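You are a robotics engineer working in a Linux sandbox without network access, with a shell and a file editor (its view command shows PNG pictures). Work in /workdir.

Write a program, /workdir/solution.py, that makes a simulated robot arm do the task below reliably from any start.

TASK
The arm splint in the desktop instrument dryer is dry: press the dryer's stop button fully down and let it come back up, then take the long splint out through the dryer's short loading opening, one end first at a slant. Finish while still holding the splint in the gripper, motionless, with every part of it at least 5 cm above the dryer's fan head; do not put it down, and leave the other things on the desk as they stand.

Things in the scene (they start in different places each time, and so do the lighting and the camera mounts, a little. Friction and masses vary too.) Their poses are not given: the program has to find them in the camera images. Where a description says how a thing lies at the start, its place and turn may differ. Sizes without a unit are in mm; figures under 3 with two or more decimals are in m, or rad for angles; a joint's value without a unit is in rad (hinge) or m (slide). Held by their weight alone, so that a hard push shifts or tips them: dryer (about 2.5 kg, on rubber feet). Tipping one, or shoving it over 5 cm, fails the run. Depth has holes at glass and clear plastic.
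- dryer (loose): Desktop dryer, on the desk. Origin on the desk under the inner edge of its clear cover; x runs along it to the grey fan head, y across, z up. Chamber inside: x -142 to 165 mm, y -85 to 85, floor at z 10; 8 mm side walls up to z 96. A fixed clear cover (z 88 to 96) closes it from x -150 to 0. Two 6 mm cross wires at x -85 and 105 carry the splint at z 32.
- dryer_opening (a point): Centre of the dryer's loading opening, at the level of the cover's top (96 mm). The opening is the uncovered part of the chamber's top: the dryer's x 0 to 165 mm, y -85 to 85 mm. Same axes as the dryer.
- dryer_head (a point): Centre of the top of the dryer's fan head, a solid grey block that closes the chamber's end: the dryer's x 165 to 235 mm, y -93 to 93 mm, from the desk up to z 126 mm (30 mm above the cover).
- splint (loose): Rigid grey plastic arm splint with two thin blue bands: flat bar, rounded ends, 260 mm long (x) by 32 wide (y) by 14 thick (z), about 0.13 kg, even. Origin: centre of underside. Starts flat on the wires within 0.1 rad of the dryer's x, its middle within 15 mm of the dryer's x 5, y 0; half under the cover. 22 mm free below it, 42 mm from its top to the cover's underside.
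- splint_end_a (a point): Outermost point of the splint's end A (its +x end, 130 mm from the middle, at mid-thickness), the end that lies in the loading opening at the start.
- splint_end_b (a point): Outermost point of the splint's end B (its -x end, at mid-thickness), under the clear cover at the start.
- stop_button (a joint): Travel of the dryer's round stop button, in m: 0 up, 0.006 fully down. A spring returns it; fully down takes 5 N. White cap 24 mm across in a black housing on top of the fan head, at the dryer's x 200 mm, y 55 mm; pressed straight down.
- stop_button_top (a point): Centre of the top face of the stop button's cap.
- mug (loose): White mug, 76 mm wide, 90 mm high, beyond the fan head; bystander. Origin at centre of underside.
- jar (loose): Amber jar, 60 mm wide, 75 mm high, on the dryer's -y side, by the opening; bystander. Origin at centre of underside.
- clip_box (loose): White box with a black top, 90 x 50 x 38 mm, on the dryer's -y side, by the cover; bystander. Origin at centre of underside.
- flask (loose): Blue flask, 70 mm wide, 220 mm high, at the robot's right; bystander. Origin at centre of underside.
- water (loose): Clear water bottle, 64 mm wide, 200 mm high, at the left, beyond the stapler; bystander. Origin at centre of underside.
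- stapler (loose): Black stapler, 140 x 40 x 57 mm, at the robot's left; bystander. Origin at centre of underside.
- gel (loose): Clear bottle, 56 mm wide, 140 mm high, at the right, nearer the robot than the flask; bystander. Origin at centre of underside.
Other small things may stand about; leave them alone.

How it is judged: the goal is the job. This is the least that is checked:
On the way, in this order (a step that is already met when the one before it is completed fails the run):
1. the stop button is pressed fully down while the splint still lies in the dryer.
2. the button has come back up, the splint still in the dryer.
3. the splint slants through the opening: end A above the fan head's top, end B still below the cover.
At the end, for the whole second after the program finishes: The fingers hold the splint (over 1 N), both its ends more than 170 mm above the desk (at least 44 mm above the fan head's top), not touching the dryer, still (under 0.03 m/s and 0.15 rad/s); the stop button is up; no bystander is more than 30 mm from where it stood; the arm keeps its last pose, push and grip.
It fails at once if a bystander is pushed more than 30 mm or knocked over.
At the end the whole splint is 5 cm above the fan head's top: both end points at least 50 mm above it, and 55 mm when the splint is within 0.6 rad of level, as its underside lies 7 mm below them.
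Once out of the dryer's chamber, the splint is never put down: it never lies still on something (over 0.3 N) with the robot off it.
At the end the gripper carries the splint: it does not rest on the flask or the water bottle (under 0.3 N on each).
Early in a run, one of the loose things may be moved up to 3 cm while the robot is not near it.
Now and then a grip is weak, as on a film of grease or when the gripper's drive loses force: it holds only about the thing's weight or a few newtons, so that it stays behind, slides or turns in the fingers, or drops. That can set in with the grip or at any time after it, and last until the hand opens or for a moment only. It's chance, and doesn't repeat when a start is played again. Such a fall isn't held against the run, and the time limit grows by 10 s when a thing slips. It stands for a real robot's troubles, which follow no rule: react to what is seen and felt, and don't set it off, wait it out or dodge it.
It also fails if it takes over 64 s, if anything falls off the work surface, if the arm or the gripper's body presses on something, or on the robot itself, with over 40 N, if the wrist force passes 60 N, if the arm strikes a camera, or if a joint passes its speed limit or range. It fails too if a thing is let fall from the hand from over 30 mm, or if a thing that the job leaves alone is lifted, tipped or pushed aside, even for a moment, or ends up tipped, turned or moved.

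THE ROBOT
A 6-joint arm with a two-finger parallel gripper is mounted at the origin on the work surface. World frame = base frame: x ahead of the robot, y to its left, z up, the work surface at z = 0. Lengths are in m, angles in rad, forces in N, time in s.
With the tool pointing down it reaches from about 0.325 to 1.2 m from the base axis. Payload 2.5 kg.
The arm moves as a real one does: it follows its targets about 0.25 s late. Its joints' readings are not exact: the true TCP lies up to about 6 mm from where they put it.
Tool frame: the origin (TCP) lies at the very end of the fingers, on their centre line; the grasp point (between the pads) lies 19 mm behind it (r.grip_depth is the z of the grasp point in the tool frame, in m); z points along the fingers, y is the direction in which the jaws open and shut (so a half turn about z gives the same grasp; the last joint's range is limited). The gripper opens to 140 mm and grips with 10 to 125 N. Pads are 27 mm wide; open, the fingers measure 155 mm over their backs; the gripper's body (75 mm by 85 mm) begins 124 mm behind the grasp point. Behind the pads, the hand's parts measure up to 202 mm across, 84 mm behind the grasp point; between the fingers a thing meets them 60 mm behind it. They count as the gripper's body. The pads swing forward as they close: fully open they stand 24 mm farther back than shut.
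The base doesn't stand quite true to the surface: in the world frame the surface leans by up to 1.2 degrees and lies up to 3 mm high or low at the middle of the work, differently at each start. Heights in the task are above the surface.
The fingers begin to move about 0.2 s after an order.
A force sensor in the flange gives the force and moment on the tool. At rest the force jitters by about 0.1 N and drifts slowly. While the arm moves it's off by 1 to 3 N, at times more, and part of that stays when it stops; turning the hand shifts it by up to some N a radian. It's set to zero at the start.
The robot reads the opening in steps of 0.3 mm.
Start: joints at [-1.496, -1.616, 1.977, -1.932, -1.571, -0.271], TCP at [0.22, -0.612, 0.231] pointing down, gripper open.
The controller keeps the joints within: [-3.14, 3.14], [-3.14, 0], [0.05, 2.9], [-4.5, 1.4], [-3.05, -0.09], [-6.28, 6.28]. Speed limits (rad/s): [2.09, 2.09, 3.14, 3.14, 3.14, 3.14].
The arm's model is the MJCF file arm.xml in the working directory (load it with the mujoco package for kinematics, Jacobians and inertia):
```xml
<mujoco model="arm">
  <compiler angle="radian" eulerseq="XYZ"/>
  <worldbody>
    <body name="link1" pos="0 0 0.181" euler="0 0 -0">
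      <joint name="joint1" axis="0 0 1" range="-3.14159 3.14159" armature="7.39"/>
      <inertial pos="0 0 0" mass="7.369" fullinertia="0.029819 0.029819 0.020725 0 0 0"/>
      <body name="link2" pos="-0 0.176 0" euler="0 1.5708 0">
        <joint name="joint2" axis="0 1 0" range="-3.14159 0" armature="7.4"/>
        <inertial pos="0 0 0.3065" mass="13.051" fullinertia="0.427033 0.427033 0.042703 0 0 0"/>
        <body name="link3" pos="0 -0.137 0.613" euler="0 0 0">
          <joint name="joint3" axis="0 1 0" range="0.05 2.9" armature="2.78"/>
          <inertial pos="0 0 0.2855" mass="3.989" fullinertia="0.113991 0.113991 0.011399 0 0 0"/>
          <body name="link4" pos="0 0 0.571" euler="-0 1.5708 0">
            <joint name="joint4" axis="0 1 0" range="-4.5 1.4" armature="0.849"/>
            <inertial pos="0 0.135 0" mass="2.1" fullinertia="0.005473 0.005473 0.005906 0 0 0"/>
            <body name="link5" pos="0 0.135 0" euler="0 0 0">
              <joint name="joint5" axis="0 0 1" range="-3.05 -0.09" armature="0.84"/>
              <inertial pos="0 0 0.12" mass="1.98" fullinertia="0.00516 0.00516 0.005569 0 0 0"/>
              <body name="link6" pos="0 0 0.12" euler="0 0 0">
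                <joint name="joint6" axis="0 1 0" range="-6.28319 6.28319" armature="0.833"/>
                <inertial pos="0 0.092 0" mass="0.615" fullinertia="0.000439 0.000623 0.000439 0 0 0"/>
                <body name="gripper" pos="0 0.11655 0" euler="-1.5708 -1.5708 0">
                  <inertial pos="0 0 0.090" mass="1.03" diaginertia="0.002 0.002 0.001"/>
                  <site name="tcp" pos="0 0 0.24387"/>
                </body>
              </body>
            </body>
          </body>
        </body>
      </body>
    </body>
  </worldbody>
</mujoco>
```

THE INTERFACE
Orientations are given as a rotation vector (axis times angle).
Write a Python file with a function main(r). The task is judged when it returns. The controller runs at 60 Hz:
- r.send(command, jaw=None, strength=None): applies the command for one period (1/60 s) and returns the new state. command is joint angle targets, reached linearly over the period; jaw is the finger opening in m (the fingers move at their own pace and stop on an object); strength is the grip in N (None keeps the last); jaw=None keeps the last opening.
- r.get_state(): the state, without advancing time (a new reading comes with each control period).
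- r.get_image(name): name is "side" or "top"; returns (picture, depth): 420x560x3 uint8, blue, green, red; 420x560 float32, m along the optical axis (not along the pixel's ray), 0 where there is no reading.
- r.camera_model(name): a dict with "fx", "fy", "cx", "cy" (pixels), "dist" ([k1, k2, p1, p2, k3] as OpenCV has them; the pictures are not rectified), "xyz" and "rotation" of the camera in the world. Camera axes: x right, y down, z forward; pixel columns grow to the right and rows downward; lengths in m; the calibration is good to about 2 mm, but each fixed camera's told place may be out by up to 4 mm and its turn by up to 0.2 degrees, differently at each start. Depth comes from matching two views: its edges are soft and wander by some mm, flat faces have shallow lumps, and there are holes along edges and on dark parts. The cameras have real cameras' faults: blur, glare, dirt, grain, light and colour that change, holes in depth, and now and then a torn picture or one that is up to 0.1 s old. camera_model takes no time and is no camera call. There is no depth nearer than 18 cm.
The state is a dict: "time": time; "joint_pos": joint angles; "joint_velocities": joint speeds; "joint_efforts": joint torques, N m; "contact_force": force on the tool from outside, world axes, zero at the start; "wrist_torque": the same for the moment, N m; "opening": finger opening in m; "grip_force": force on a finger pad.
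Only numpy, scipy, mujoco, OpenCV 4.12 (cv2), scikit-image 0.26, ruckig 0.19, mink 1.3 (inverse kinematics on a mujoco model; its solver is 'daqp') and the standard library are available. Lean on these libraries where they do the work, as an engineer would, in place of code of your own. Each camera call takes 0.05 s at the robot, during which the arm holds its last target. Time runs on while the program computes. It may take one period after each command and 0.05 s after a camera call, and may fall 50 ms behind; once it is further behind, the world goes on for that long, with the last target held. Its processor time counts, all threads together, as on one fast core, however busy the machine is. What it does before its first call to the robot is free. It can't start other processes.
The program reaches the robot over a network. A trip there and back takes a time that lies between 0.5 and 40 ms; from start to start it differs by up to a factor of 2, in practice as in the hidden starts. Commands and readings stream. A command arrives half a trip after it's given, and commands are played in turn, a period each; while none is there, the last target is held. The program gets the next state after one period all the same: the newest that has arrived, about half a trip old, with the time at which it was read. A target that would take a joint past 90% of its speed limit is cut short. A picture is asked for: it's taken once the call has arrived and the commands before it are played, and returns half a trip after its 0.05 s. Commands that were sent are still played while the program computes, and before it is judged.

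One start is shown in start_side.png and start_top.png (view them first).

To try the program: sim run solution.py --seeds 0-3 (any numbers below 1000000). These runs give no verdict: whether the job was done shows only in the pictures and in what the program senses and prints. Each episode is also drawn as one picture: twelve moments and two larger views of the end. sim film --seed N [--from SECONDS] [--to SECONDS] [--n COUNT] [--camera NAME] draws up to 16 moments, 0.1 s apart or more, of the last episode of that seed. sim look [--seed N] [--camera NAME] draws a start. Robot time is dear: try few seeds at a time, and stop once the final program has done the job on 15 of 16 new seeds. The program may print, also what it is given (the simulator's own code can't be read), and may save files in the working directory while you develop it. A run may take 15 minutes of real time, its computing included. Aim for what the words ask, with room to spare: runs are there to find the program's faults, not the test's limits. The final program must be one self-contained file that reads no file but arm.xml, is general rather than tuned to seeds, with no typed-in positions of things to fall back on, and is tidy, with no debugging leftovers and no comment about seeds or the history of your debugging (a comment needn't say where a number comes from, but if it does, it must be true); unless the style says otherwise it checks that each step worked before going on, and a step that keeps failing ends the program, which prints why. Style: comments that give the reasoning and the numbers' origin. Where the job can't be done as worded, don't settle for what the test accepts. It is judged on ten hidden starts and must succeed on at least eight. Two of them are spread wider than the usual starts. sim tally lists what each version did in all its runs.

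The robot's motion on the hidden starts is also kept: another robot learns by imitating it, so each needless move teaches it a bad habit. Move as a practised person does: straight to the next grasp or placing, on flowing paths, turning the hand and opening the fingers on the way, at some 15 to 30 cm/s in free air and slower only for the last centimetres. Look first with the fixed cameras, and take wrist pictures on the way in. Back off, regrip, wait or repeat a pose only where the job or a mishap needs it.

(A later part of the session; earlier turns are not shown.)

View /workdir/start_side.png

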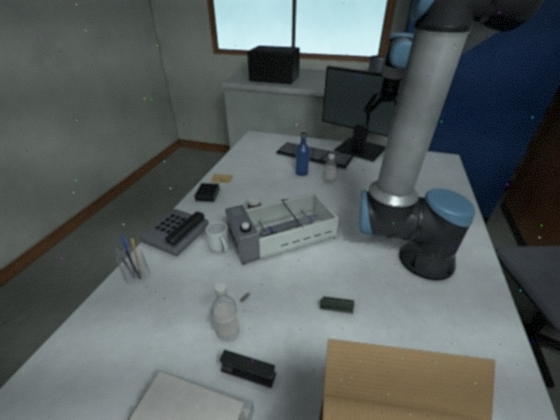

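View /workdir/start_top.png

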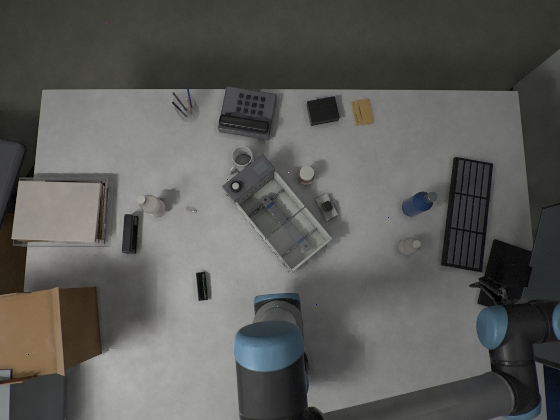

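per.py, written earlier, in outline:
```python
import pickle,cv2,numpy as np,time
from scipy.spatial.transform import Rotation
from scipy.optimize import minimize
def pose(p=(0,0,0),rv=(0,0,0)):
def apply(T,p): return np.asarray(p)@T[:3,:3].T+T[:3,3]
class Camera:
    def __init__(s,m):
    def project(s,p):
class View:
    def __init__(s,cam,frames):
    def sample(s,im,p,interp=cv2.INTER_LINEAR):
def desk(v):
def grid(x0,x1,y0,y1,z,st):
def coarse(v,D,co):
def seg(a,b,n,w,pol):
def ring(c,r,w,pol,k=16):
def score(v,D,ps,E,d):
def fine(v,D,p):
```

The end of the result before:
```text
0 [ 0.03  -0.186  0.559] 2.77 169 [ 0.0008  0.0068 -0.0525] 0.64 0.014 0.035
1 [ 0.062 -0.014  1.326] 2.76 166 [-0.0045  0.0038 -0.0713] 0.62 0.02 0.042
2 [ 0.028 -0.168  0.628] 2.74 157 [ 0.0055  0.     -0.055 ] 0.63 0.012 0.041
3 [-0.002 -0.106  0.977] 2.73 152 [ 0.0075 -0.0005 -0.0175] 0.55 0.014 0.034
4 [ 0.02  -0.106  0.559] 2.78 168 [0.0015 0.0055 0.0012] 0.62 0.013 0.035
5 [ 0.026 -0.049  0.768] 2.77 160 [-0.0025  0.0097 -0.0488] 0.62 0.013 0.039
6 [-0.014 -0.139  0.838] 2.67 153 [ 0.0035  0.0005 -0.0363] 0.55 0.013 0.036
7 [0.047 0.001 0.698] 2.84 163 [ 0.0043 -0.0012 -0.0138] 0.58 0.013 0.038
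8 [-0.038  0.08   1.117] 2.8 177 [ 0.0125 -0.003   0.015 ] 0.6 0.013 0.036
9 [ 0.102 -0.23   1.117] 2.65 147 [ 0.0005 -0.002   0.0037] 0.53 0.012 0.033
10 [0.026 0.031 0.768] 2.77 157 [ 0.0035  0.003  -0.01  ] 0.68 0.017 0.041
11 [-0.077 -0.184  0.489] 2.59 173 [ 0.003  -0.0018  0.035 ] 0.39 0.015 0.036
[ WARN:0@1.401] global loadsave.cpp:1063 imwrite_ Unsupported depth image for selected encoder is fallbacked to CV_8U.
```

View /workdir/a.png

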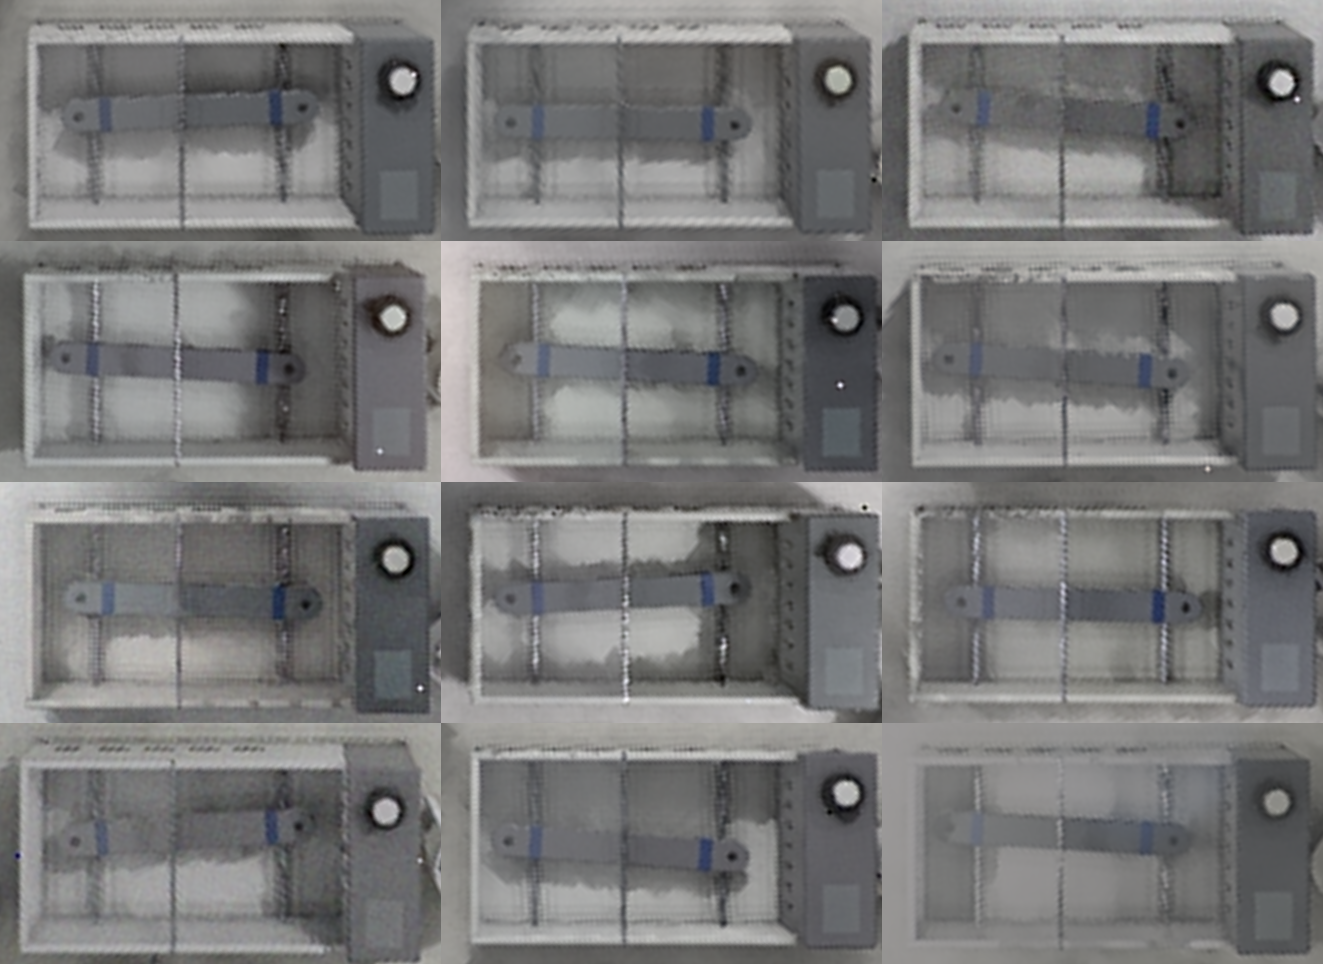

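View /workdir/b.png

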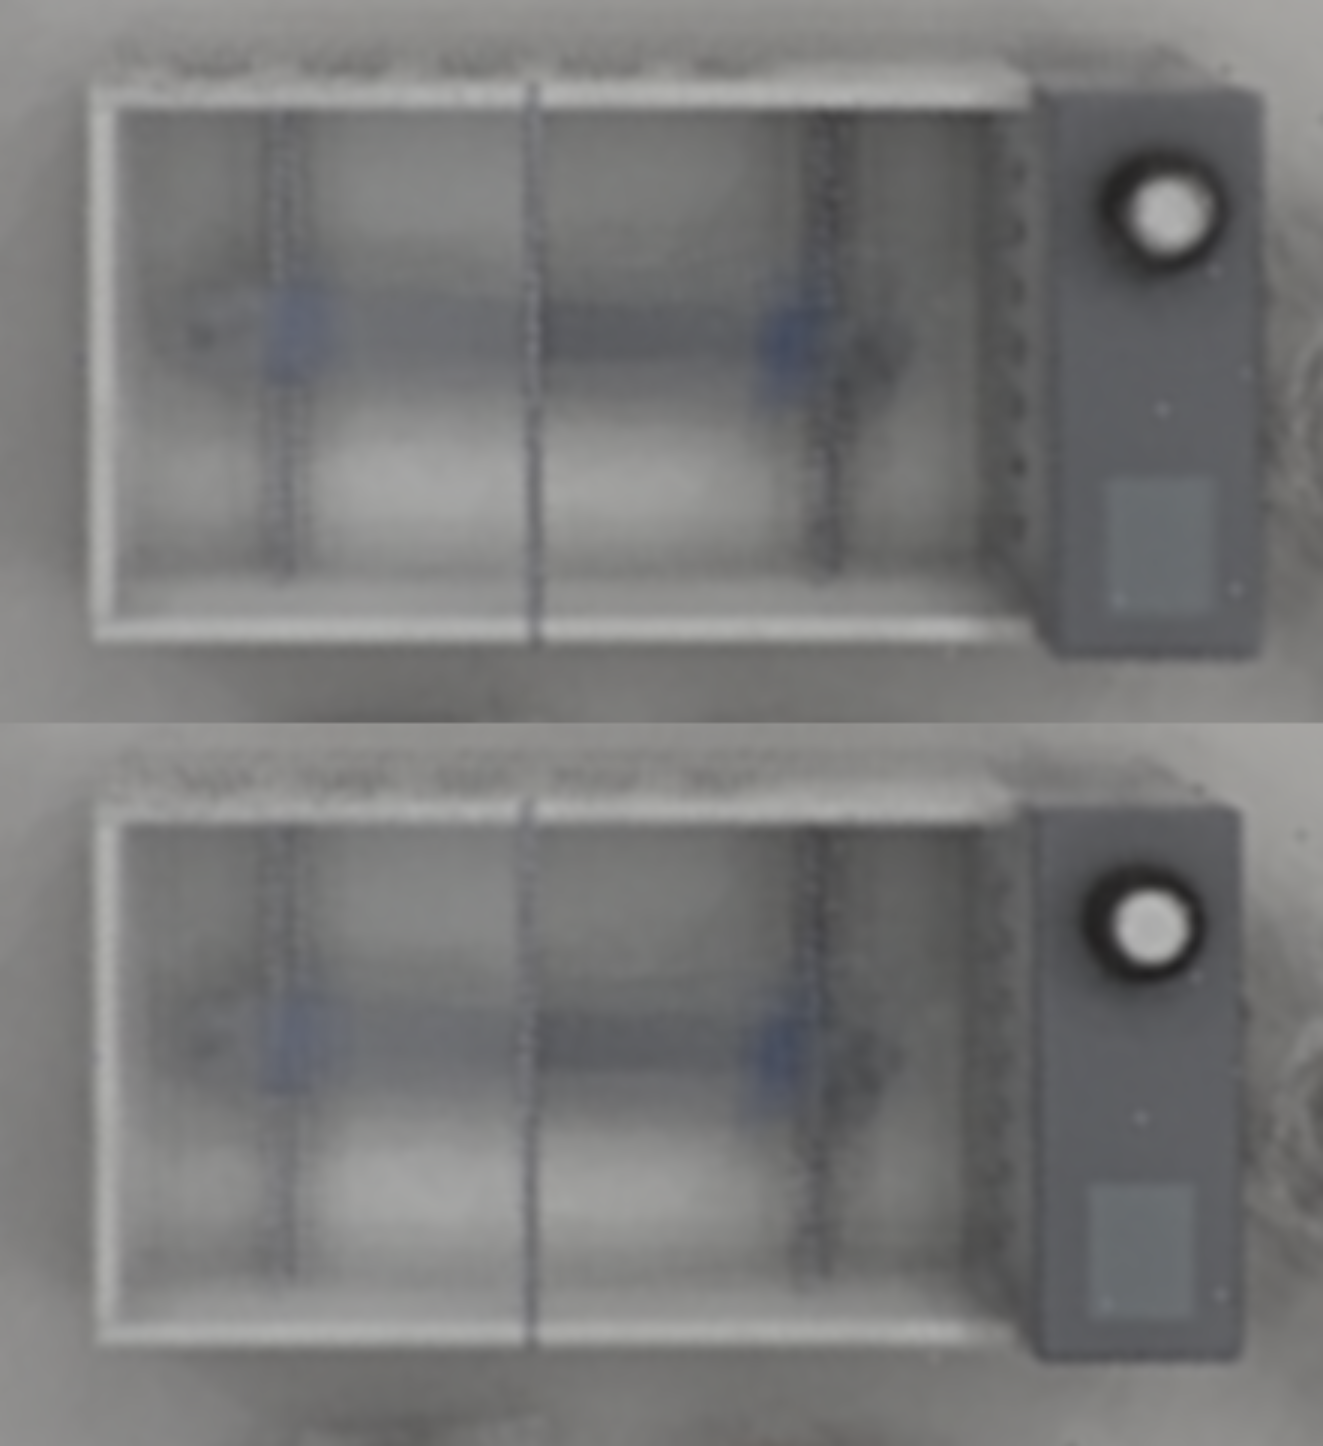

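```bash
cd /workdir; cat > sp.py <<'E'
from per import *
def poses(ps):
    # x y z pitch yaw
    R=Rotation.from_euler('YZ',np.c_[-ps[:,3],ps[:,4]]).as_matrix()
    return R,ps[:,:3]
def pts(xs,ys): return np.array([(x,y,7) for x in xs for y in ys])/1e3
def sscore(v,T,ps):
    R,t=poses(ps)
    def at(im,p): return v.sample(im,apply(T,p@R.transpose(0,2,1)+t[:,None]))
    ys=(-11,-4,4,11);o=[]
    for sg in(1,-1):
        b=at(v.blue,pts(sg*np.array([82,88]),ys)).mean(1)
        n=at(v.blue,pts(sg*np.array([73,97]),ys)).mean(1)
        sd=at(v.blue,pts(sg*np.array([82,88]),(-21,21))).mean(1)
        h=at(v.gray,pts([sg*113],[0]))[:,0]
        r=at(v.gray,np.r_[pts(sg*np.array([104,122]),[0]),pts([sg*113],[-9,9])]).mean(1)
        o+=[b-.6*n-.4*sd,r-h]
    xs=np.arange(-70,71,14)
    e=np.tanh((at(v.gray,pts(xs,(-19,19)))-at(v.gray,pts(xs,(-13,13))))/.2).mean(1)
    return np.array(o+[e]).T
def tot(o): return np.tanh(o[:,0]/.4)+np.tanh(o[:,2]/.4)+.4*(np.tanh(o[:,1]/.4)+np.tanh(o[:,3]/.4))+.4*o[:,4]
ims=[]
for s in range(12):
    v,w,T=load(s)
    L=np.log(np.maximum(v.bgr,0)+8);v.blue=L[...,0]-.5*(L[...,1]+L[...,2])
    t=time.time()
    ps=np.stack(np.meshgrid(np.arange(-.015,.036,.004),np.arange(-.05,.051,.005),[.039],[0],np.arange(-.2,.21,.05)),-1).reshape(-1,5)
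    p=ps[tot(sscore(v,T,ps)).argmax()]
    for st in(.002,.001,.0005):
        a=np.arange(-2,3)*st
        ps=p+np.stack(np.meshgrid(a,a,[0],[0],a/.1),-1).reshape(-1,5);o=sscore(v,T,ps);i=tot(o).argmax();p=ps[i]
    print('    ',p.round(4),o[i].round(2),tot(o)[i].round(2),round(time.time()-t,3))
    R,t=poses(p[None]);S=np.eye(4);S[:3,:3]=R[0];S[:3,3]=t[0]
    im=v.sample(v.bgr,apply(T@S,grid(-.15,.15,-.03,.03,.007,.0005))[::-1],cv2.INTER_CUBIC);ims.append(np.clip(im/im.mean((0,1))*120,0,255))
m=np.mean(ims,0);ims+=[m,m]
cv2.imwrite('a.png',np.vstack([np.hstack(ims[i*2:i*2+2]) for i in range(7)]).astype('u1'))
print(np.round(m[50:71,:,2].mean(0)[100:160]),np.round(m[50:71,:,2].mean(0)[440:500]),np.round(m[58:63,:,2].mean(0)[60:90]),np.round(m[58:63,:,2].mean(0)[510:540]))
E
python sp.py | grep -v '^[0-9]'
cat > pl.py <<'E'
import numpy as np,time,geo
from skimage.graph import MCP_Geometric
from scipy.ndimage import gaussian_filter1d
t=time.time()
st=2.
xs,zs,ts=np.arange(-20,201,st),np.arange(15,290,st),np.arange(-.2,.9,st/130)
X,Z,T=np.meshgrid(xs,zs,ts,indexing='ij')
C=np.minimum.reduce(geo.parts(X,Z,T))
cost=1+(20/np.clip(C,1,None))**2*1.0+ 300*np.clip(-C,0,None)
goal=Z-130*abs(np.sin(T))>205
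m=MCP_Geometric(cost);m.find_costs(np.argwhere(goal&(Z-130*abs(np.sin(T))<208)))
print(time.time()-t,cost.size)
for x0 in(-10,20):
  p=np.array(m.traceback((int((x0+20)/st),12,13)))[::-1]
  P=np.c_[xs[p[:,0]],zs[p[:,1]],ts[p[:,2]]];P=gaussian_filter1d(P,2,axis=0,mode='nearest')
  for q in P[::3]: print(q[:2].round(1),np.degrees(q[2]).round(1),np.round(geo.parts(*q),1))
  print(np.min(np.minimum.reduce(geo.parts(*P[5:].T))))
E
python pl.py
```

View /workdir/a.png

```text
     [0.01  0.006 0.039 0.    0.05 ] [0.28 0.56 0.13 0.35 0.12] 1.6 0.021
     [ 0.002  -0.0045  0.039   0.     -0.015 ] [0.3  0.67 0.17 0.3  0.16] 1.73 0.02
     [ 0.0055  0.0045  0.039   0.     -0.065 ] [0.38 0.67 0.2  0.35 0.39] 2.02 0.02
     [-0.0025 -0.0015  0.039   0.     -0.045 ] [0.34 0.62 0.17 0.4  0.65] 2.01 0.019
     [ 0.0075 -0.0035  0.039   0.     -0.045 ] [0.35 0.69 0.16 0.2  0.58] 1.88 0.021
     [-0.0025 -0.0045  0.039   0.     -0.07  ] [0.29 0.49 0.16 0.32 0.34] 1.74 0.022
     [ 0.0125  0.002   0.039   0.     -0.025 ] [0.42 0.79 0.2  0.37 0.03] 1.93 0.02
     [0.001  0.0105 0.039  0.     0.055 ] [0.29 0.66 0.17 0.31 0.37] 1.82 0.02
     [ 0.0105 -0.0025  0.039   0.     -0.02  ] [0.42 0.86 0.16 0.27 0.57] 2.0 0.02
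     [0.006  0.0085 0.039  0.     0.07  ] [0.29 0.81 0.15 0.37 0.01] 1.65 0.02
     [-0.001  -0.0065  0.039   0.     -0.065 ] [0.37 0.79 0.18 0.37 0.34] 1.97 0.02
     [-0.0005  0.01    0.039   0.     -0.055 ] [0.16 0.23 0.09 0.09 0.7 ] 1.19 0.02
[130. 130. 130. 130. 131. 131. 131. 131. 131. 131. 131. 131. 131. 129.
 128. 125. 122. 118. 114. 110. 106. 102. 100.  98.  97.  97.  97.  97.
  97.  98.  98.  98.  98.  98.  98.  98.  98. 100. 101. 104. 107. 111.
 114. 118. 122. 125. 128. 130. 131. 131. 132. 131. 131. 131. 130. 130.
 130. 130. 130. 130.] [107. 107. 107. 107. 107. 107. 108. 108. 108. 109. 108. 108. 107. 105.
 103.  99.  94.  89.  83.  77.  72.  67.  64.  61.  59.  59.  59.  59.
  59.  60.  60.  60.  60.  60.  59.  60.  60.  62.  64.  66.  70.  75.
  80.  85.  90.  94.  98. 101. 103. 104. 104. 104. 104. 104. 103. 103.
 103. 103. 103. 102.] [128. 127. 125. 123. 120. 116. 111. 107. 102.  97.  94.  91.  89.  88.
  87.  88.  88.  89.  90.  92.  93.  95.  98. 102. 106. 111. 115. 120.
 124. 127.] [98. 96. 93. 88. 83. 77. 70. 64. 57. 51. 46. 42. 39. 37. 36. 36. 38. 40.
 43. 47. 51. 56. 62. 67. 73. 79. 84. 87. 91. 93.]
1.003990650177002 1102896
[-10.   40.6] 0.0 [40.4 45.   1.6 23.6]
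[-9.9 45.1] 0.0 [35.9 44.9  6.1 28.1]
[-8.4 51. ] 0.0 [30.  43.4 11.9 33.9]
[-3.9 56.9] 0.7 [24.1 38.8 16.9 38.3]
[ 2.  61.7] 2.7 [19.4 32.8 18.5 38.6]
[ 8.  64.6] 5.3 [17.  26.9 16.9 35.7]
[14.  67.8] 7.9 [14.9 21.3 14.8 33. ]
[19.9 71.8] 10.6 [12.6 16.  12.8 31.1]
[25.1 76.2] 13.2 [10.2 11.7 10.8 29.7]
[29.  80.4] 15.9 [ 8.2  9.1  8.3 28.1]
[32.7 84.9] 18.5 [ 6.3  6.8  5.7 27. ]
[38.  88.3] 21.2 [ 6.4  4.2  4.3 24.9]
[44.  89.8] 23.8 [ 9.1  8.7  9.6 20.9]
[50.  91.3] 26.3 [12.2 12.9 15.6 17.4]
[56.  93.4] 28.2 [14.7 15.9 21.9 15.8]
[62.  96.1] 29.2 [16.2 17.2 28.7 16.5]
[68.  99.2] 30.1 [17.4 18.6 35.7 17.9]
[ 74.  102.1] 31.0 [19.  19.4 42.6 19.2]
[ 80.  105.7] 32.1 [20.5 21.  49.9 20.7]
[ 86.  109.9] 33.5 [22.3 23.2 57.6 22.2]
[ 92.  114.6] 35.1 [24.1 25.7 65.7 24.2]
[ 98.  119.4] 36.7 [26.3 27.7 66.7 26.2]
[104.  124.8] 38.3 [28.6 29.9 65.8 28.7]
[110.  129.8] 39.4 [30.6 30.9 64.7 31.8]
[116.  135.1] 39.7 [30.8 31.3 64.6 36.7]
[122. 141.] 39.7 [30.1 32.  65.4 42.6]
[128. 147.] 39.5 [29.6 32.7 66.4 48.9]
[134. 153.] 38.4 [29.7 33.4 69.1 56.7]
[140. 159.] 36.1 [30.8 34.4 74.4 66.7]
[145.2 165. ] 33.5 [33.1 36.4 81.2 77.4]
[147.7 171. ] 30.9 [35.5 40.5 90.  88.3]
[148. 177.] 28.2 [ 38.7  46.  100.1  99.4]
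[148. 183.] 25.6 [ 41.8  51.8 110.4 110.6]
[148. 189.] 22.9 [ 47.4  57.6 120.6 121.9]
[148. 195.] 20.3 [ 55.3  63.6 130.8 133.4]
[148. 201.] 17.6 [ 64.5  69.6 140.9 145. ]
[148. 207.] 15.0 [ 74.7  75.6 150.8 156.6]
[148. 213.] 12.3 [ 85.4  81.6 160.5 168.4]
[148.  218.7] 9.8 [ 95.9  87.2 169.6 179.6]
4.0509018648886395
[20.  40.6] 0.0 [40.4 15.   1.6 23.6]
[20.  45.1] 0.0 [35.9 15.   6.1 28.1]
[19.8 51. ] 0.1 [30.  15.2 11.7 33.7]
[18.8 57. ] 1.2 [24.4 16.1 15.8 37.2]
[18.1 62.5] 3.5 [19.6 16.7 17.  37.5]
[18.7 66.6] 6.2 [16.3 16.3 16.2 35.6]
[21.2 70.2] 8.8 [13.8 14.2 14.5 33.4]
[24.  73.8] 11.5 [11.7 12.2 12.3 31.1]
[26.8 77.7] 14.1 [ 9.5 10.4 10.  29.2]
[30.1 81.8] 16.7 [ 7.6  8.4  7.4 27.7]
[34.3 86.3] 19.4 [ 6.   5.8  4.6 26.6]
[40.  88.9] 22.0 [ 7.2  5.5  5.5 23.6]
[46.  90.3] 24.7 [10.1 10.2 11.6 19.7]
[52.  91.9] 27.1 [13.2 14.1 17.6 16.5]
[58.  94.3] 28.6 [15.3 16.4 24.1 15.8]
[64.  97.1] 29.5 [16.6 17.6 31.  17. ]
[ 70.  100.2] 30.4 [17.9 18.9 38.  18.3]
[ 76.  103.2] 31.3 [19.5 19.8 45.  19.7]
[ 82. 107.] 32.6 [21.1 21.7 52.5 21.1]
[ 88.  111.4] 34.0 [22.8 24.  60.2 22.9]
[ 94.  116.2] 35.6 [24.8 26.4 67.3 24.8]
[100.  121.2] 37.2 [27.  28.5 66.4 27. ]
[106.  126.6] 38.8 [29.4 30.4 65.4 29.6]
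[112.  131.4] 39.6 [30.8 31.  64.5 33.3]
[118. 137.] 39.7 [30.6 31.5 64.9 38.7]
[124. 143.] 39.7 [29.8 32.3 65.6 44.7]
[130. 149.] 39.3 [29.7 33.  67.  51.2]
[136. 155.] 37.8 [29.8 33.7 70.6 59.9]
[141.9 161. ] 35.3 [31.7 34.9 76.5 70.2]
[146.4 167. ] 32.6 [33.9 37.5 83.9 81. ]
[147.9 173. ] 30.0 [36.6 42.3 93.3 92. ]
[148. 179.] 27.3 [ 39.6  47.9 103.5 103.1]
[148. 185.] 24.7 [ 43.4  53.7 113.8 114.4]
[148. 191.] 22.0 [ 49.9  59.6 124.  125.7]
[148. 197.] 19.4 [ 58.2  65.6 134.2 137.2]
[148. 203.] 16.7 [ 67.8  71.6 144.2 148.8]
[148. 209.] 14.1 [ 78.2  77.6 154.1 160.5]
[148. 215.] 11.5 [ 89.   83.6 163.7 172.3]
[148.  220.2] 9.2 [ 98.9  88.7 172.  182.7]
4.0509018648886395
```

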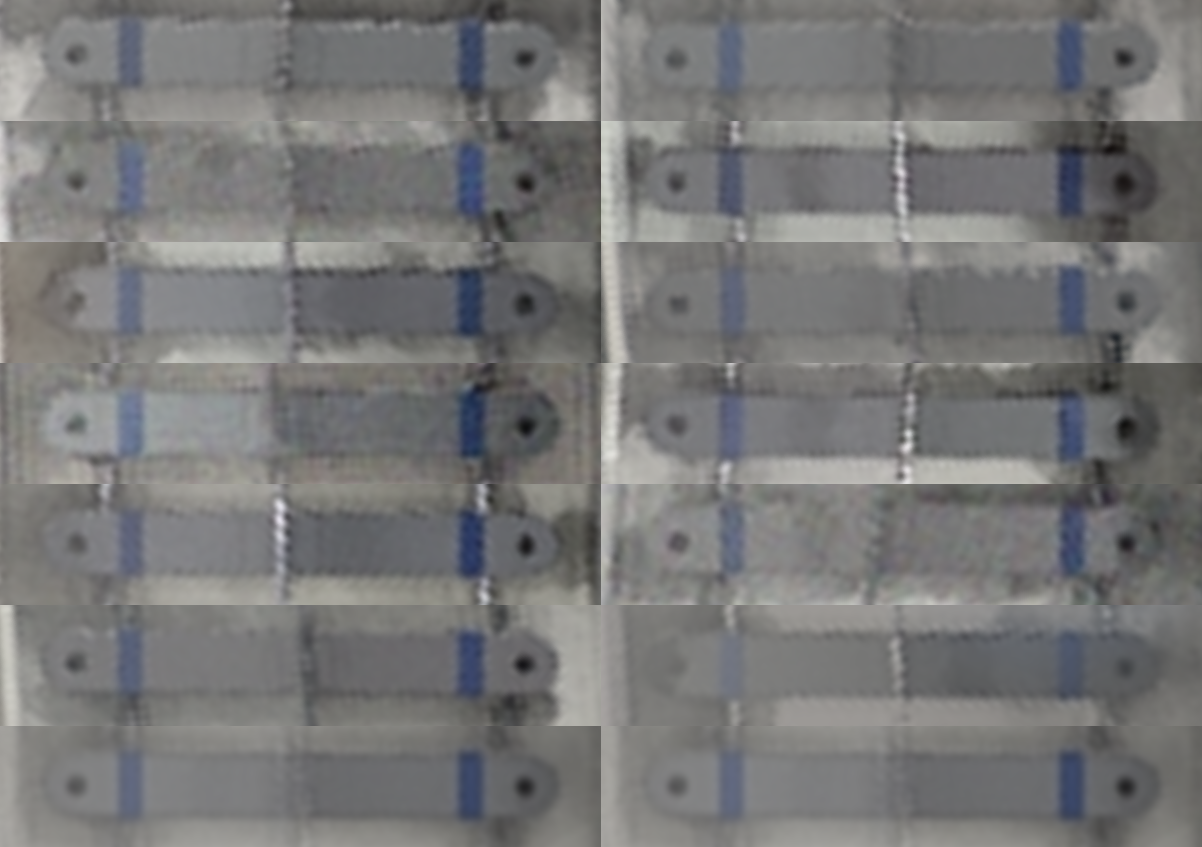

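```bash
cd /workdir; cat > solution.py <<'E'
"""Stop the instrument dryer, then lift the arm splint out through its loading opening."""
import cv2
import mink
import mujoco
import numpy as np
from scipy.interpolate import BSpline
from scipy.ndimage import gaussian_filter1d
from scipy.spatial.transform import Rotation, Slerp
from skimage.graph import MCP_Geometric

MM = 0.001
DT = 1 / 60
BUTTON = np.array([200, 55, 145]) * MM
LEAN = 0.38
BITE = 14 * MM

class Failed(Exception):
    pass

def pose(xyz=(0, 0, 0), rotvec=(0, 0, 0)):
    T = np.eye(4)
    T[:3, :3] = Rotation.from_rotvec(rotvec).as_matrix()
    T[:3, 3] = xyz
    return T

def apply(T, points):
    return np.asarray(points) @ np.swapaxes(T[..., :3, :3], -1, -2) + (T[:3, 3] if T.ndim == 2 else T[:, None, :3, 3])

def placed(params):
    p = np.asarray(params, float)
    T = np.zeros(p.shape[:-1] + (4, 4))
    T[..., :3, :3] = Rotation.from_euler("YZ", p[..., 3:] * (-1, 1)).as_matrix()
    T[..., :3, 3] = p[..., :3]
    T[..., 3, 3] = 1
    return T

def lattice(*axes):
    return np.stack(np.meshgrid(*axes, indexing="ij"), -1).reshape(-1, len(axes)).astype(float)

def span(reach, step):
    n = round(reach / step)
    return np.arange(-n, n + 1) * step

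class Camera:
    def __init__(self, r, name):
        self.r, self.name = r, name
        m = r.camera_model(name)
        self.T = pose(m["xyz"], m["rotation"])
        K = np.array([[m["fx"], 0, m["cx"]], [0, m["fy"], m["cy"]], [0, 0, 1]])
        self.P = np.eye(4)
        self.P[:3] = K @ np.linalg.inv(self.T)[:3]
        self.maps = cv2.initUndistortRectifyMap(K, np.array(m["dist"]), None, K, (560, 420), cv2.CV_32FC1)
        u, v = np.meshgrid(np.arange(560.0), np.arange(420.0))
        self.rays = (np.dstack([u, v, np.ones_like(u)]) @ np.linalg.inv(self.P[:3, :3]).T).astype("f4")

    def look(self, frames=1):
        return View(self, [self.r.get_image(self.name) for _ in range(frames)])

class View:
    def __init__(self, camera, frames):
        self.camera = camera
        bgr = cv2.remap(np.mean([f[0] for f in frames], 0, dtype="f4"), *camera.maps, cv2.INTER_CUBIC)
        b, g, r = cv2.split(np.log(np.maximum(bgr, 0) + 8))
        self.grey = (b + g + r) / 3
        self.blue = b - (g + r) / 2
        self.depth = cv2.remap(frames[-1][1], *camera.maps, cv2.INTER_NEAREST)

    def cloud(self):
        return self.camera.rays * self.depth[..., None] + self.camera.T[:3, 3].astype("f4")

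    def sample(self, image, frames, points):
        q = apply(self.camera.P @ frames, points).astype("f4")
        return cv2.remap(image, q[..., 0] / q[..., 2], q[..., 1] / q[..., 2], cv2.INTER_LINEAR)

def fit_desk(view):
    p = view.cloud()[::4, ::4][view.depth[::4, ::4] > 0]
    p = p[(abs(p[:, 2]) < 0.04) & (p[:, 0] > 0.1) & (p[:, 0] < 0.85) & (abs(p[:, 1]) < 0.6)]
    A = np.c_[p[:, :2], np.ones(len(p))]
    near = np.ones(len(p), bool)
    for band in (15, 8, 6, 6):
        plane = np.linalg.lstsq(A[near], p[near, 2], rcond=None)[0]
        near = abs(p[:, 2] - A @ plane) < band * MM
    return plane

def spot_dryer(view, desk, plane):
    cell = 5 * MM
    xs, ys = span(0.6, cell), span(0.8, cell)
    height = view.cloud() @ np.float32([-plane[0], -plane[1], 1]) - plane[2]
    seen = view.depth > 0
    parts = [(seen & (abs(height - 0.128) < 0.018), 126, (175, 200, 225), 75),
             (~seen, 96, range(-125, -24, 25), 75),
             (seen & (height < 0.06), 30, range(30, 131, 25), 50)]
    yaws = np.radians(np.arange(0, 360, 3))
    score, heads = 0, None
    for mask, z, along, across in parts:
        plan = view.sample(cv2.blur(mask.astype("f4"), (3, 3)), desk, lattice(xs, ys, [z * MM]).reshape(len(xs), len(ys), 3))
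        if heads is None:
            heads = 2 * np.argwhere(plan[::2, ::2] > 0.5)
        offsets = np.exp(1j * yaws)[:, None] * (lattice(along, span(across, 25)) @ (1, 1j) - 200) * MM / cell
        steps = (np.rint(offsets.real) * len(ys) + np.rint(offsets.imag)).astype(int)
        score = score + np.take(plan, (heads @ (len(ys), 1))[:, None, None] + steps, mode="clip").mean(2)
    i, j = np.unravel_index(score.argmax(), score.shape)
    return desk @ pose((xs[heads[i, 0]], ys[heads[i, 1]], 0), (0, 0, yaws[j])) @ pose((-0.2, 0, 0))

def dryer_edges():
    rows = []
    def line(a, b, z, normal, weight):
        for x, y in np.linspace(a, b, int(np.hypot(*np.subtract(a, b)) / 6))[1:-1]:
            rows.append((x * MM, y * MM, z * MM, *normal, 0, weight))
    line((235, -93), (235, 93), 126, (1, 0), 1)
    for s in (-1, 1):
        line((165, 93 * s), (235, 93 * s), 126, (0, s), 1)
        line((-150, 93 * s), (160, 93 * s), 96, (0, -s), 0.6)
        line((-142, 85 * s), (160, 85 * s), 96, (0, s), 0.6)
    line((-150, -93), (-150, 93), 96, (1, 0), 0.6)
    line((-142, -85), (-142, 85), 96, (-1, 0), 0.6)
    for a in np.arange(16) * np.pi / 8:
        n = np.array([np.cos(a), np.sin(a), 0])
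        rows.append((*(BUTTON + 12 * MM * n), *-n, 1.5))
    rows = np.array(rows)
    return rows[:, :3], rows[:, 3:6], rows[:, 6] / rows[:, 6].sum()

EDGES = dryer_edges()

def fit_dryer(view, guess):
    points, normals, weights = EDGES
    for reach, step in ((16, 4), (4, 2), (1, 1), (0.5, 0.5), (0.25, 0.25)):
        a = span(reach, step) * MM
        tries = guess @ placed(lattice(a, a, [0], [0], a / 0.2))
        d = max(step, 3) * MM * normals
        contrast = view.sample(view.grey, tries, points + d) - view.sample(view.grey, tries, points - d)
        score = np.tanh(contrast / 0.3) @ weights
        guess = tries[score.argmax()]
    return guess, score.max()

def splint_score(view, frames):
    def mean(image, xs, ys):
        return view.sample(image, frames, lattice(xs, ys, [7]) * MM).mean(1)
    score = 0
    across = (-11, -4, 4, 11)
    for s in (-1, 1):
        band = (mean(view.blue, (82 * s, 88 * s), across) - 0.6 * mean(view.blue, (73 * s, 97 * s), across)
                - 0.4 * mean(view.blue, (82 * s, 88 * s), (-21, 21)))
        hole = mean(view.grey, (105 * s, 119 * s), (-7, 7)) - mean(view.grey, [112 * s], [0])
        score = score + np.tanh(band / 0.4) + 0.4 * np.tanh(hole / 0.4)
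    return score

def fit_splint(view, dryer):
    tries = lattice(0.01 + span(0.028, 0.004), span(0.05, 0.005), [0.039], [0], span(0.2, 0.05))
    for step in (2, 1, 0.5, 0):
        score = splint_score(view, dryer @ placed(tries))
        best = tries[score.argmax()]
        a = np.arange(-2, 3) * step * MM
        tries = best + lattice(a, a, [0], [0], a / 0.1)
    return best, score.max()

def box_distance(x, z, x0, x1, z0, z1):
    dx, dz = np.maximum(x0 - x, x - x1), np.maximum(z0 - z, z - z1)
    return np.hypot(np.maximum(dx, 0), np.maximum(dz, 0)) + np.minimum(np.maximum(dx, dz), 0)

def clearance(x, z, pitch):
    c, s = np.cos(pitch), np.sin(pitch)
    gaps = []
    for x0, x1, z0, z1 in ((-130, 130, -7, 7), (-5, 45, -19, 7)):
        for px, pz, radius in ((0, 88, 0), (0, 96, 0), (165, 126, 0), (-85, 29, 3), (105, 29, 3)):
            gaps.append(box_distance((px - x) * c + (pz - z) * s, (pz - z) * c - (px - x) * s, x0, x1, z0, z1) - radius)
        for a, b in lattice((x0, x1), (z0, z1)):
            px, pz = x + a * c - b * s, z + a * s + b * c
            gaps += [box_distance(px, pz, -150, 0, 88, 96), box_distance(px, pz, 165, 235, -100, 126), pz - 10]
    return np.minimum.reduce(gaps)

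class Planner:
    def __init__(self):
        self.origin = np.array([-20, 15, -20 / 130])
        self.cell = np.array([2, 2, 2 / 130])
        axes = [o + c * np.arange(n, dtype="f4") for o, c, n in zip(self.origin, self.cell, (100, 140, 70))]
        gap = clearance(*np.meshgrid(*axes, indexing="ij"))
        self.search = MCP_Geometric(1 + (15 / np.clip(gap, 1, 22)) ** 2 + 300 * np.maximum(-gap, 0))
        self.search.find_costs(np.argwhere(np.ones(gap.shape, bool) & (np.arange(140) == 139)[:, None]))

    def way_out(self, splint):
        start = np.array([splint[0] / MM, splint[2] / MM, splint[3]])
        first = np.rint((start - self.origin) / self.cell).astype(int)
        way = self.origin + self.cell * np.array(self.search.traceback(tuple(first)))[::-1]
        way = gaussian_filter1d(way, 2, axis=0, mode="nearest")
        way += (start - way[0]) * np.clip(1 - np.arange(len(way)) / 6, 0, 1)[:, None]
        params = np.tile(splint, (len(way), 1))
        params[:, [0, 2, 3]] = way * (MM, MM, 1)
        return params, clearance(*way.T) * MM

class Arm:
    def __init__(self):
        self.model = mujoco.MjModel.from_xml_path("arm.xml")
        self.ik = mink.Configuration(self.model)
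        self.fk = mink.Configuration(self.model)
        self.task = mink.FrameTask("tcp", "site", position_cost=1.0, orientation_cost=0.3)
        self.log = []
    def connect(self, r):
        self.r = r
        self.state = r.get_state()
        self.ik.update(self.state["joint_pos"])
        self.target = self.tcp()
    def tcp(self):
        self.fk.update(self.state["joint_pos"])
        return self.fk.get_transform_frame_to_world("tcp", "site").as_matrix()
    def step(self, target=None, jaw=None, strength=None):
        if target is not None:
            self.target = target
            self.task.set_target(mink.SE3.from_matrix(target))
            for _ in range(2):
                self.ik.integrate_inplace(mink.solve_ik(self.ik, [self.task], 1.0, "daqp", damping=1e-6), 1.0)
        self.state = s = self.r.send(self.ik.q.copy(), jaw, strength)
        self.log.append((s, self.target.copy(), self.tcp(), self.ik.q.copy()))
    def wait(self, t, **k):
        for _ in range(round(t / DT)): self.step(**k)
    def follow(self, poses, speed, accel=0.8, **k):
        for T in timed(poses, speed, accel): self.step(T, **k)

def timed(poses, speed, accel):
    turns = Rotation.from_matrix(poses[:, :3, :3])
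    ds = np.hypot(np.linalg.norm(np.diff(poses[:, :3, 3], axis=0), axis=1), 0.2 * (turns[:-1].inv() * turns[1:]).magnitude()) + 1e-7
    v = np.broadcast_to(speed, len(poses)).astype(float)
    v[0] = v[-1] = 0
    for i in range(len(ds)):
        v[i + 1] = min(v[i + 1], np.sqrt(v[i] ** 2 + 2 * accel * ds[i]))
    for i in reversed(range(len(ds))):
        v[i] = min(v[i], np.sqrt(v[i + 1] ** 2 + 2 * accel * ds[i]))
    times = np.r_[0, np.cumsum(2 * ds / (v[:-1] + v[1:]))]
    ticks = np.linspace(0, times[-1], int(times[-1] / DT) + 2)[1:]
    out = np.tile(np.eye(4), (len(ticks), 1, 1))
    out[:, :3, :3] = Slerp(times, turns)(ticks).as_matrix()
    out[:, :3, 3] = np.transpose([np.interp(ticks, times, x) for x in poses[:, :3, 3].T])
    return out

def curve(start, vias, end, turned_by=0.8):
    points = np.array([start[:3, 3], *vias, end[:3, 3]])
    k = min(3, len(points) - 1)
    u = np.linspace(0, 1, 150)
    xyz = BSpline(np.r_[[0] * k, np.linspace(0, 1, len(points) - k + 1), [1] * k], points, k)(u)
    s = np.r_[0, np.cumsum(np.linalg.norm(np.diff(xyz, axis=0), axis=1) + 1e-9)]
    w = np.minimum(s / s[-1] / turned_by, 1)
    poses = np.tile(np.eye(4), (len(u), 1, 1))
    poses[:, :3, :3] = Slerp([0, 1], Rotation.from_matrix([start[:3, :3], end[:3, :3]]))(w * w * (3 - 2 * w)).as_matrix()
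    poses[:, :3, 3] = xyz
    return poses

def main(r):
    import pickle
    planner, arm = Planner(), Arm()
    arm.connect(r)
    top, side = Camera(r, "top"), Camera(r, "side")
    pics = []
    def snap(tag): pics.append((tag, len(arm.log), r.get_image("top"), r.get_image("side")))
    v, w = top.look(2), side.look()
    plane = fit_desk(v)
    sl = (plane + fit_desk(w)) / 2
    desk = pose((0.5, 0, 0), (sl[1], -sl[0], 0))
    dryer, q = fit_dryer(v, spot_dryer(v, desk, plane))
    splint, q2 = fit_splint(v, dryer)
    print(dryer[:3, 3], q, splint, q2, r.get_state()["time"], arm.target)
    down = pose(rotvec=(np.pi, 0, 0))
    if (dryer @ down)[:3, 0] @ arm.target[:3, 0] < 0: down = pose(rotvec=(0, np.pi, 0))
    up = dryer[:3, 2]
    hover = dryer @ pose(BUTTON + (0, 0, 0.015)) @ down
    a, b = arm.target[:3, 3], hover[:3, 3]
    path = curve(arm.target, [a + 0.15 * (b - a) + 0.1 * up, b + 0.4 * (a - b) + 0.17 * up, b + 0.12 * up], hover)
    T = timed(path, 0.35, 0.8)
    for i, t in enumerate(T):
        arm.step(t, jaw=0.0, strength=40)
        if i == len(T) - 60: snap("way")
    snap("hover")
    arm.wait(0.5)
    f0 = arm.state["contact_force"]
    for i in range(400):
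        arm.step(pose(-up * 0.008 * DT) @ arm.target)
        if (arm.state["contact_force"] - f0) @ up > 9: break
    arm.wait(0.6)
    snap("press")
    z = apply(np.linalg.inv(dryer), arm.tcp()[:3, 3])
    print("pressed", z)
    for i in range(80): arm.step(pose(up * 0.01 * DT) @ arm.target)
    hold = pose((max(0, 0.02 - splint[0]), 0, 0), (0, LEAN, 0)) @ pose((0, 0, -BITE)) @ down
    grasp = dryer @ placed(splint) @ hold
    g, ax = grasp[:3, 3], -grasp[:3, 2]
    path = curve(arm.target, [arm.target[:3, 3] + 0.03 * up, g + 0.17 * ax, g + 0.08 * ax], grasp, 0.6)
    arm.follow(path, np.clip(2 * np.linalg.norm(path[:, :3, 3] - g, axis=1), 0.04, 0.25), jaw=0.06)
    arm.wait(0.3)
    snap("open")
    arm.wait(1, jaw=0, strength=60)
    snap("grasp")
    way, gap = planner.way_out(splint)
    T = timed(dryer @ placed(way) @ hold, np.clip(gap * 8, 0.03, 0.2), 0.5)
    for i, t in enumerate(T):
        arm.step(t)
    arm.wait(1)
    snap("end")
    pickle.dump(dict(log=arm.log, pics=pics, dryer=dryer, splint=splint, hold=hold, m={n: r.camera_model(n) for n in ("top", "side")}), open("/workdir/data/run.pkl", "wb"))
E
sim run solution.py --seeds 0; ls pics
```

```text
seed 0: ran (17.6 s, 0.05 s of it while the program computed)
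  peaks (forces smoothed over 0.04 s; joint_speed as a share of its limit): {'wrist_N': 33.65, 'joint_speed': 0.46}
  printed:
    [ 0.5311994  -0.17918045 -0.00211706] 0.6498827924381456 [0.0095 0.0085 0.039  0.     0.05  ] 1.6074436 0.1583 [[ 3.38958516e-01 -9.40801320e-01 -7.12033760e-06  2.20308243e-01]
     [-9.40801320e-01 -3.38958516e-01  1.26087872e-05 -6.11532431e-01]
     [-1.42758627e-05  2.42496723e-06 -1.00000000e+00  2.31201183e-01]
     [ 0.00000000e+00  0.00000000e+00  0.00000000e+00  1.00000000e+00]]
    pressed [0.20036675 0.05460504 0.14747024]
seed 0 drawn, picture: /workdir/pics/film_14_0.png
1 run
film_14_0.png
```

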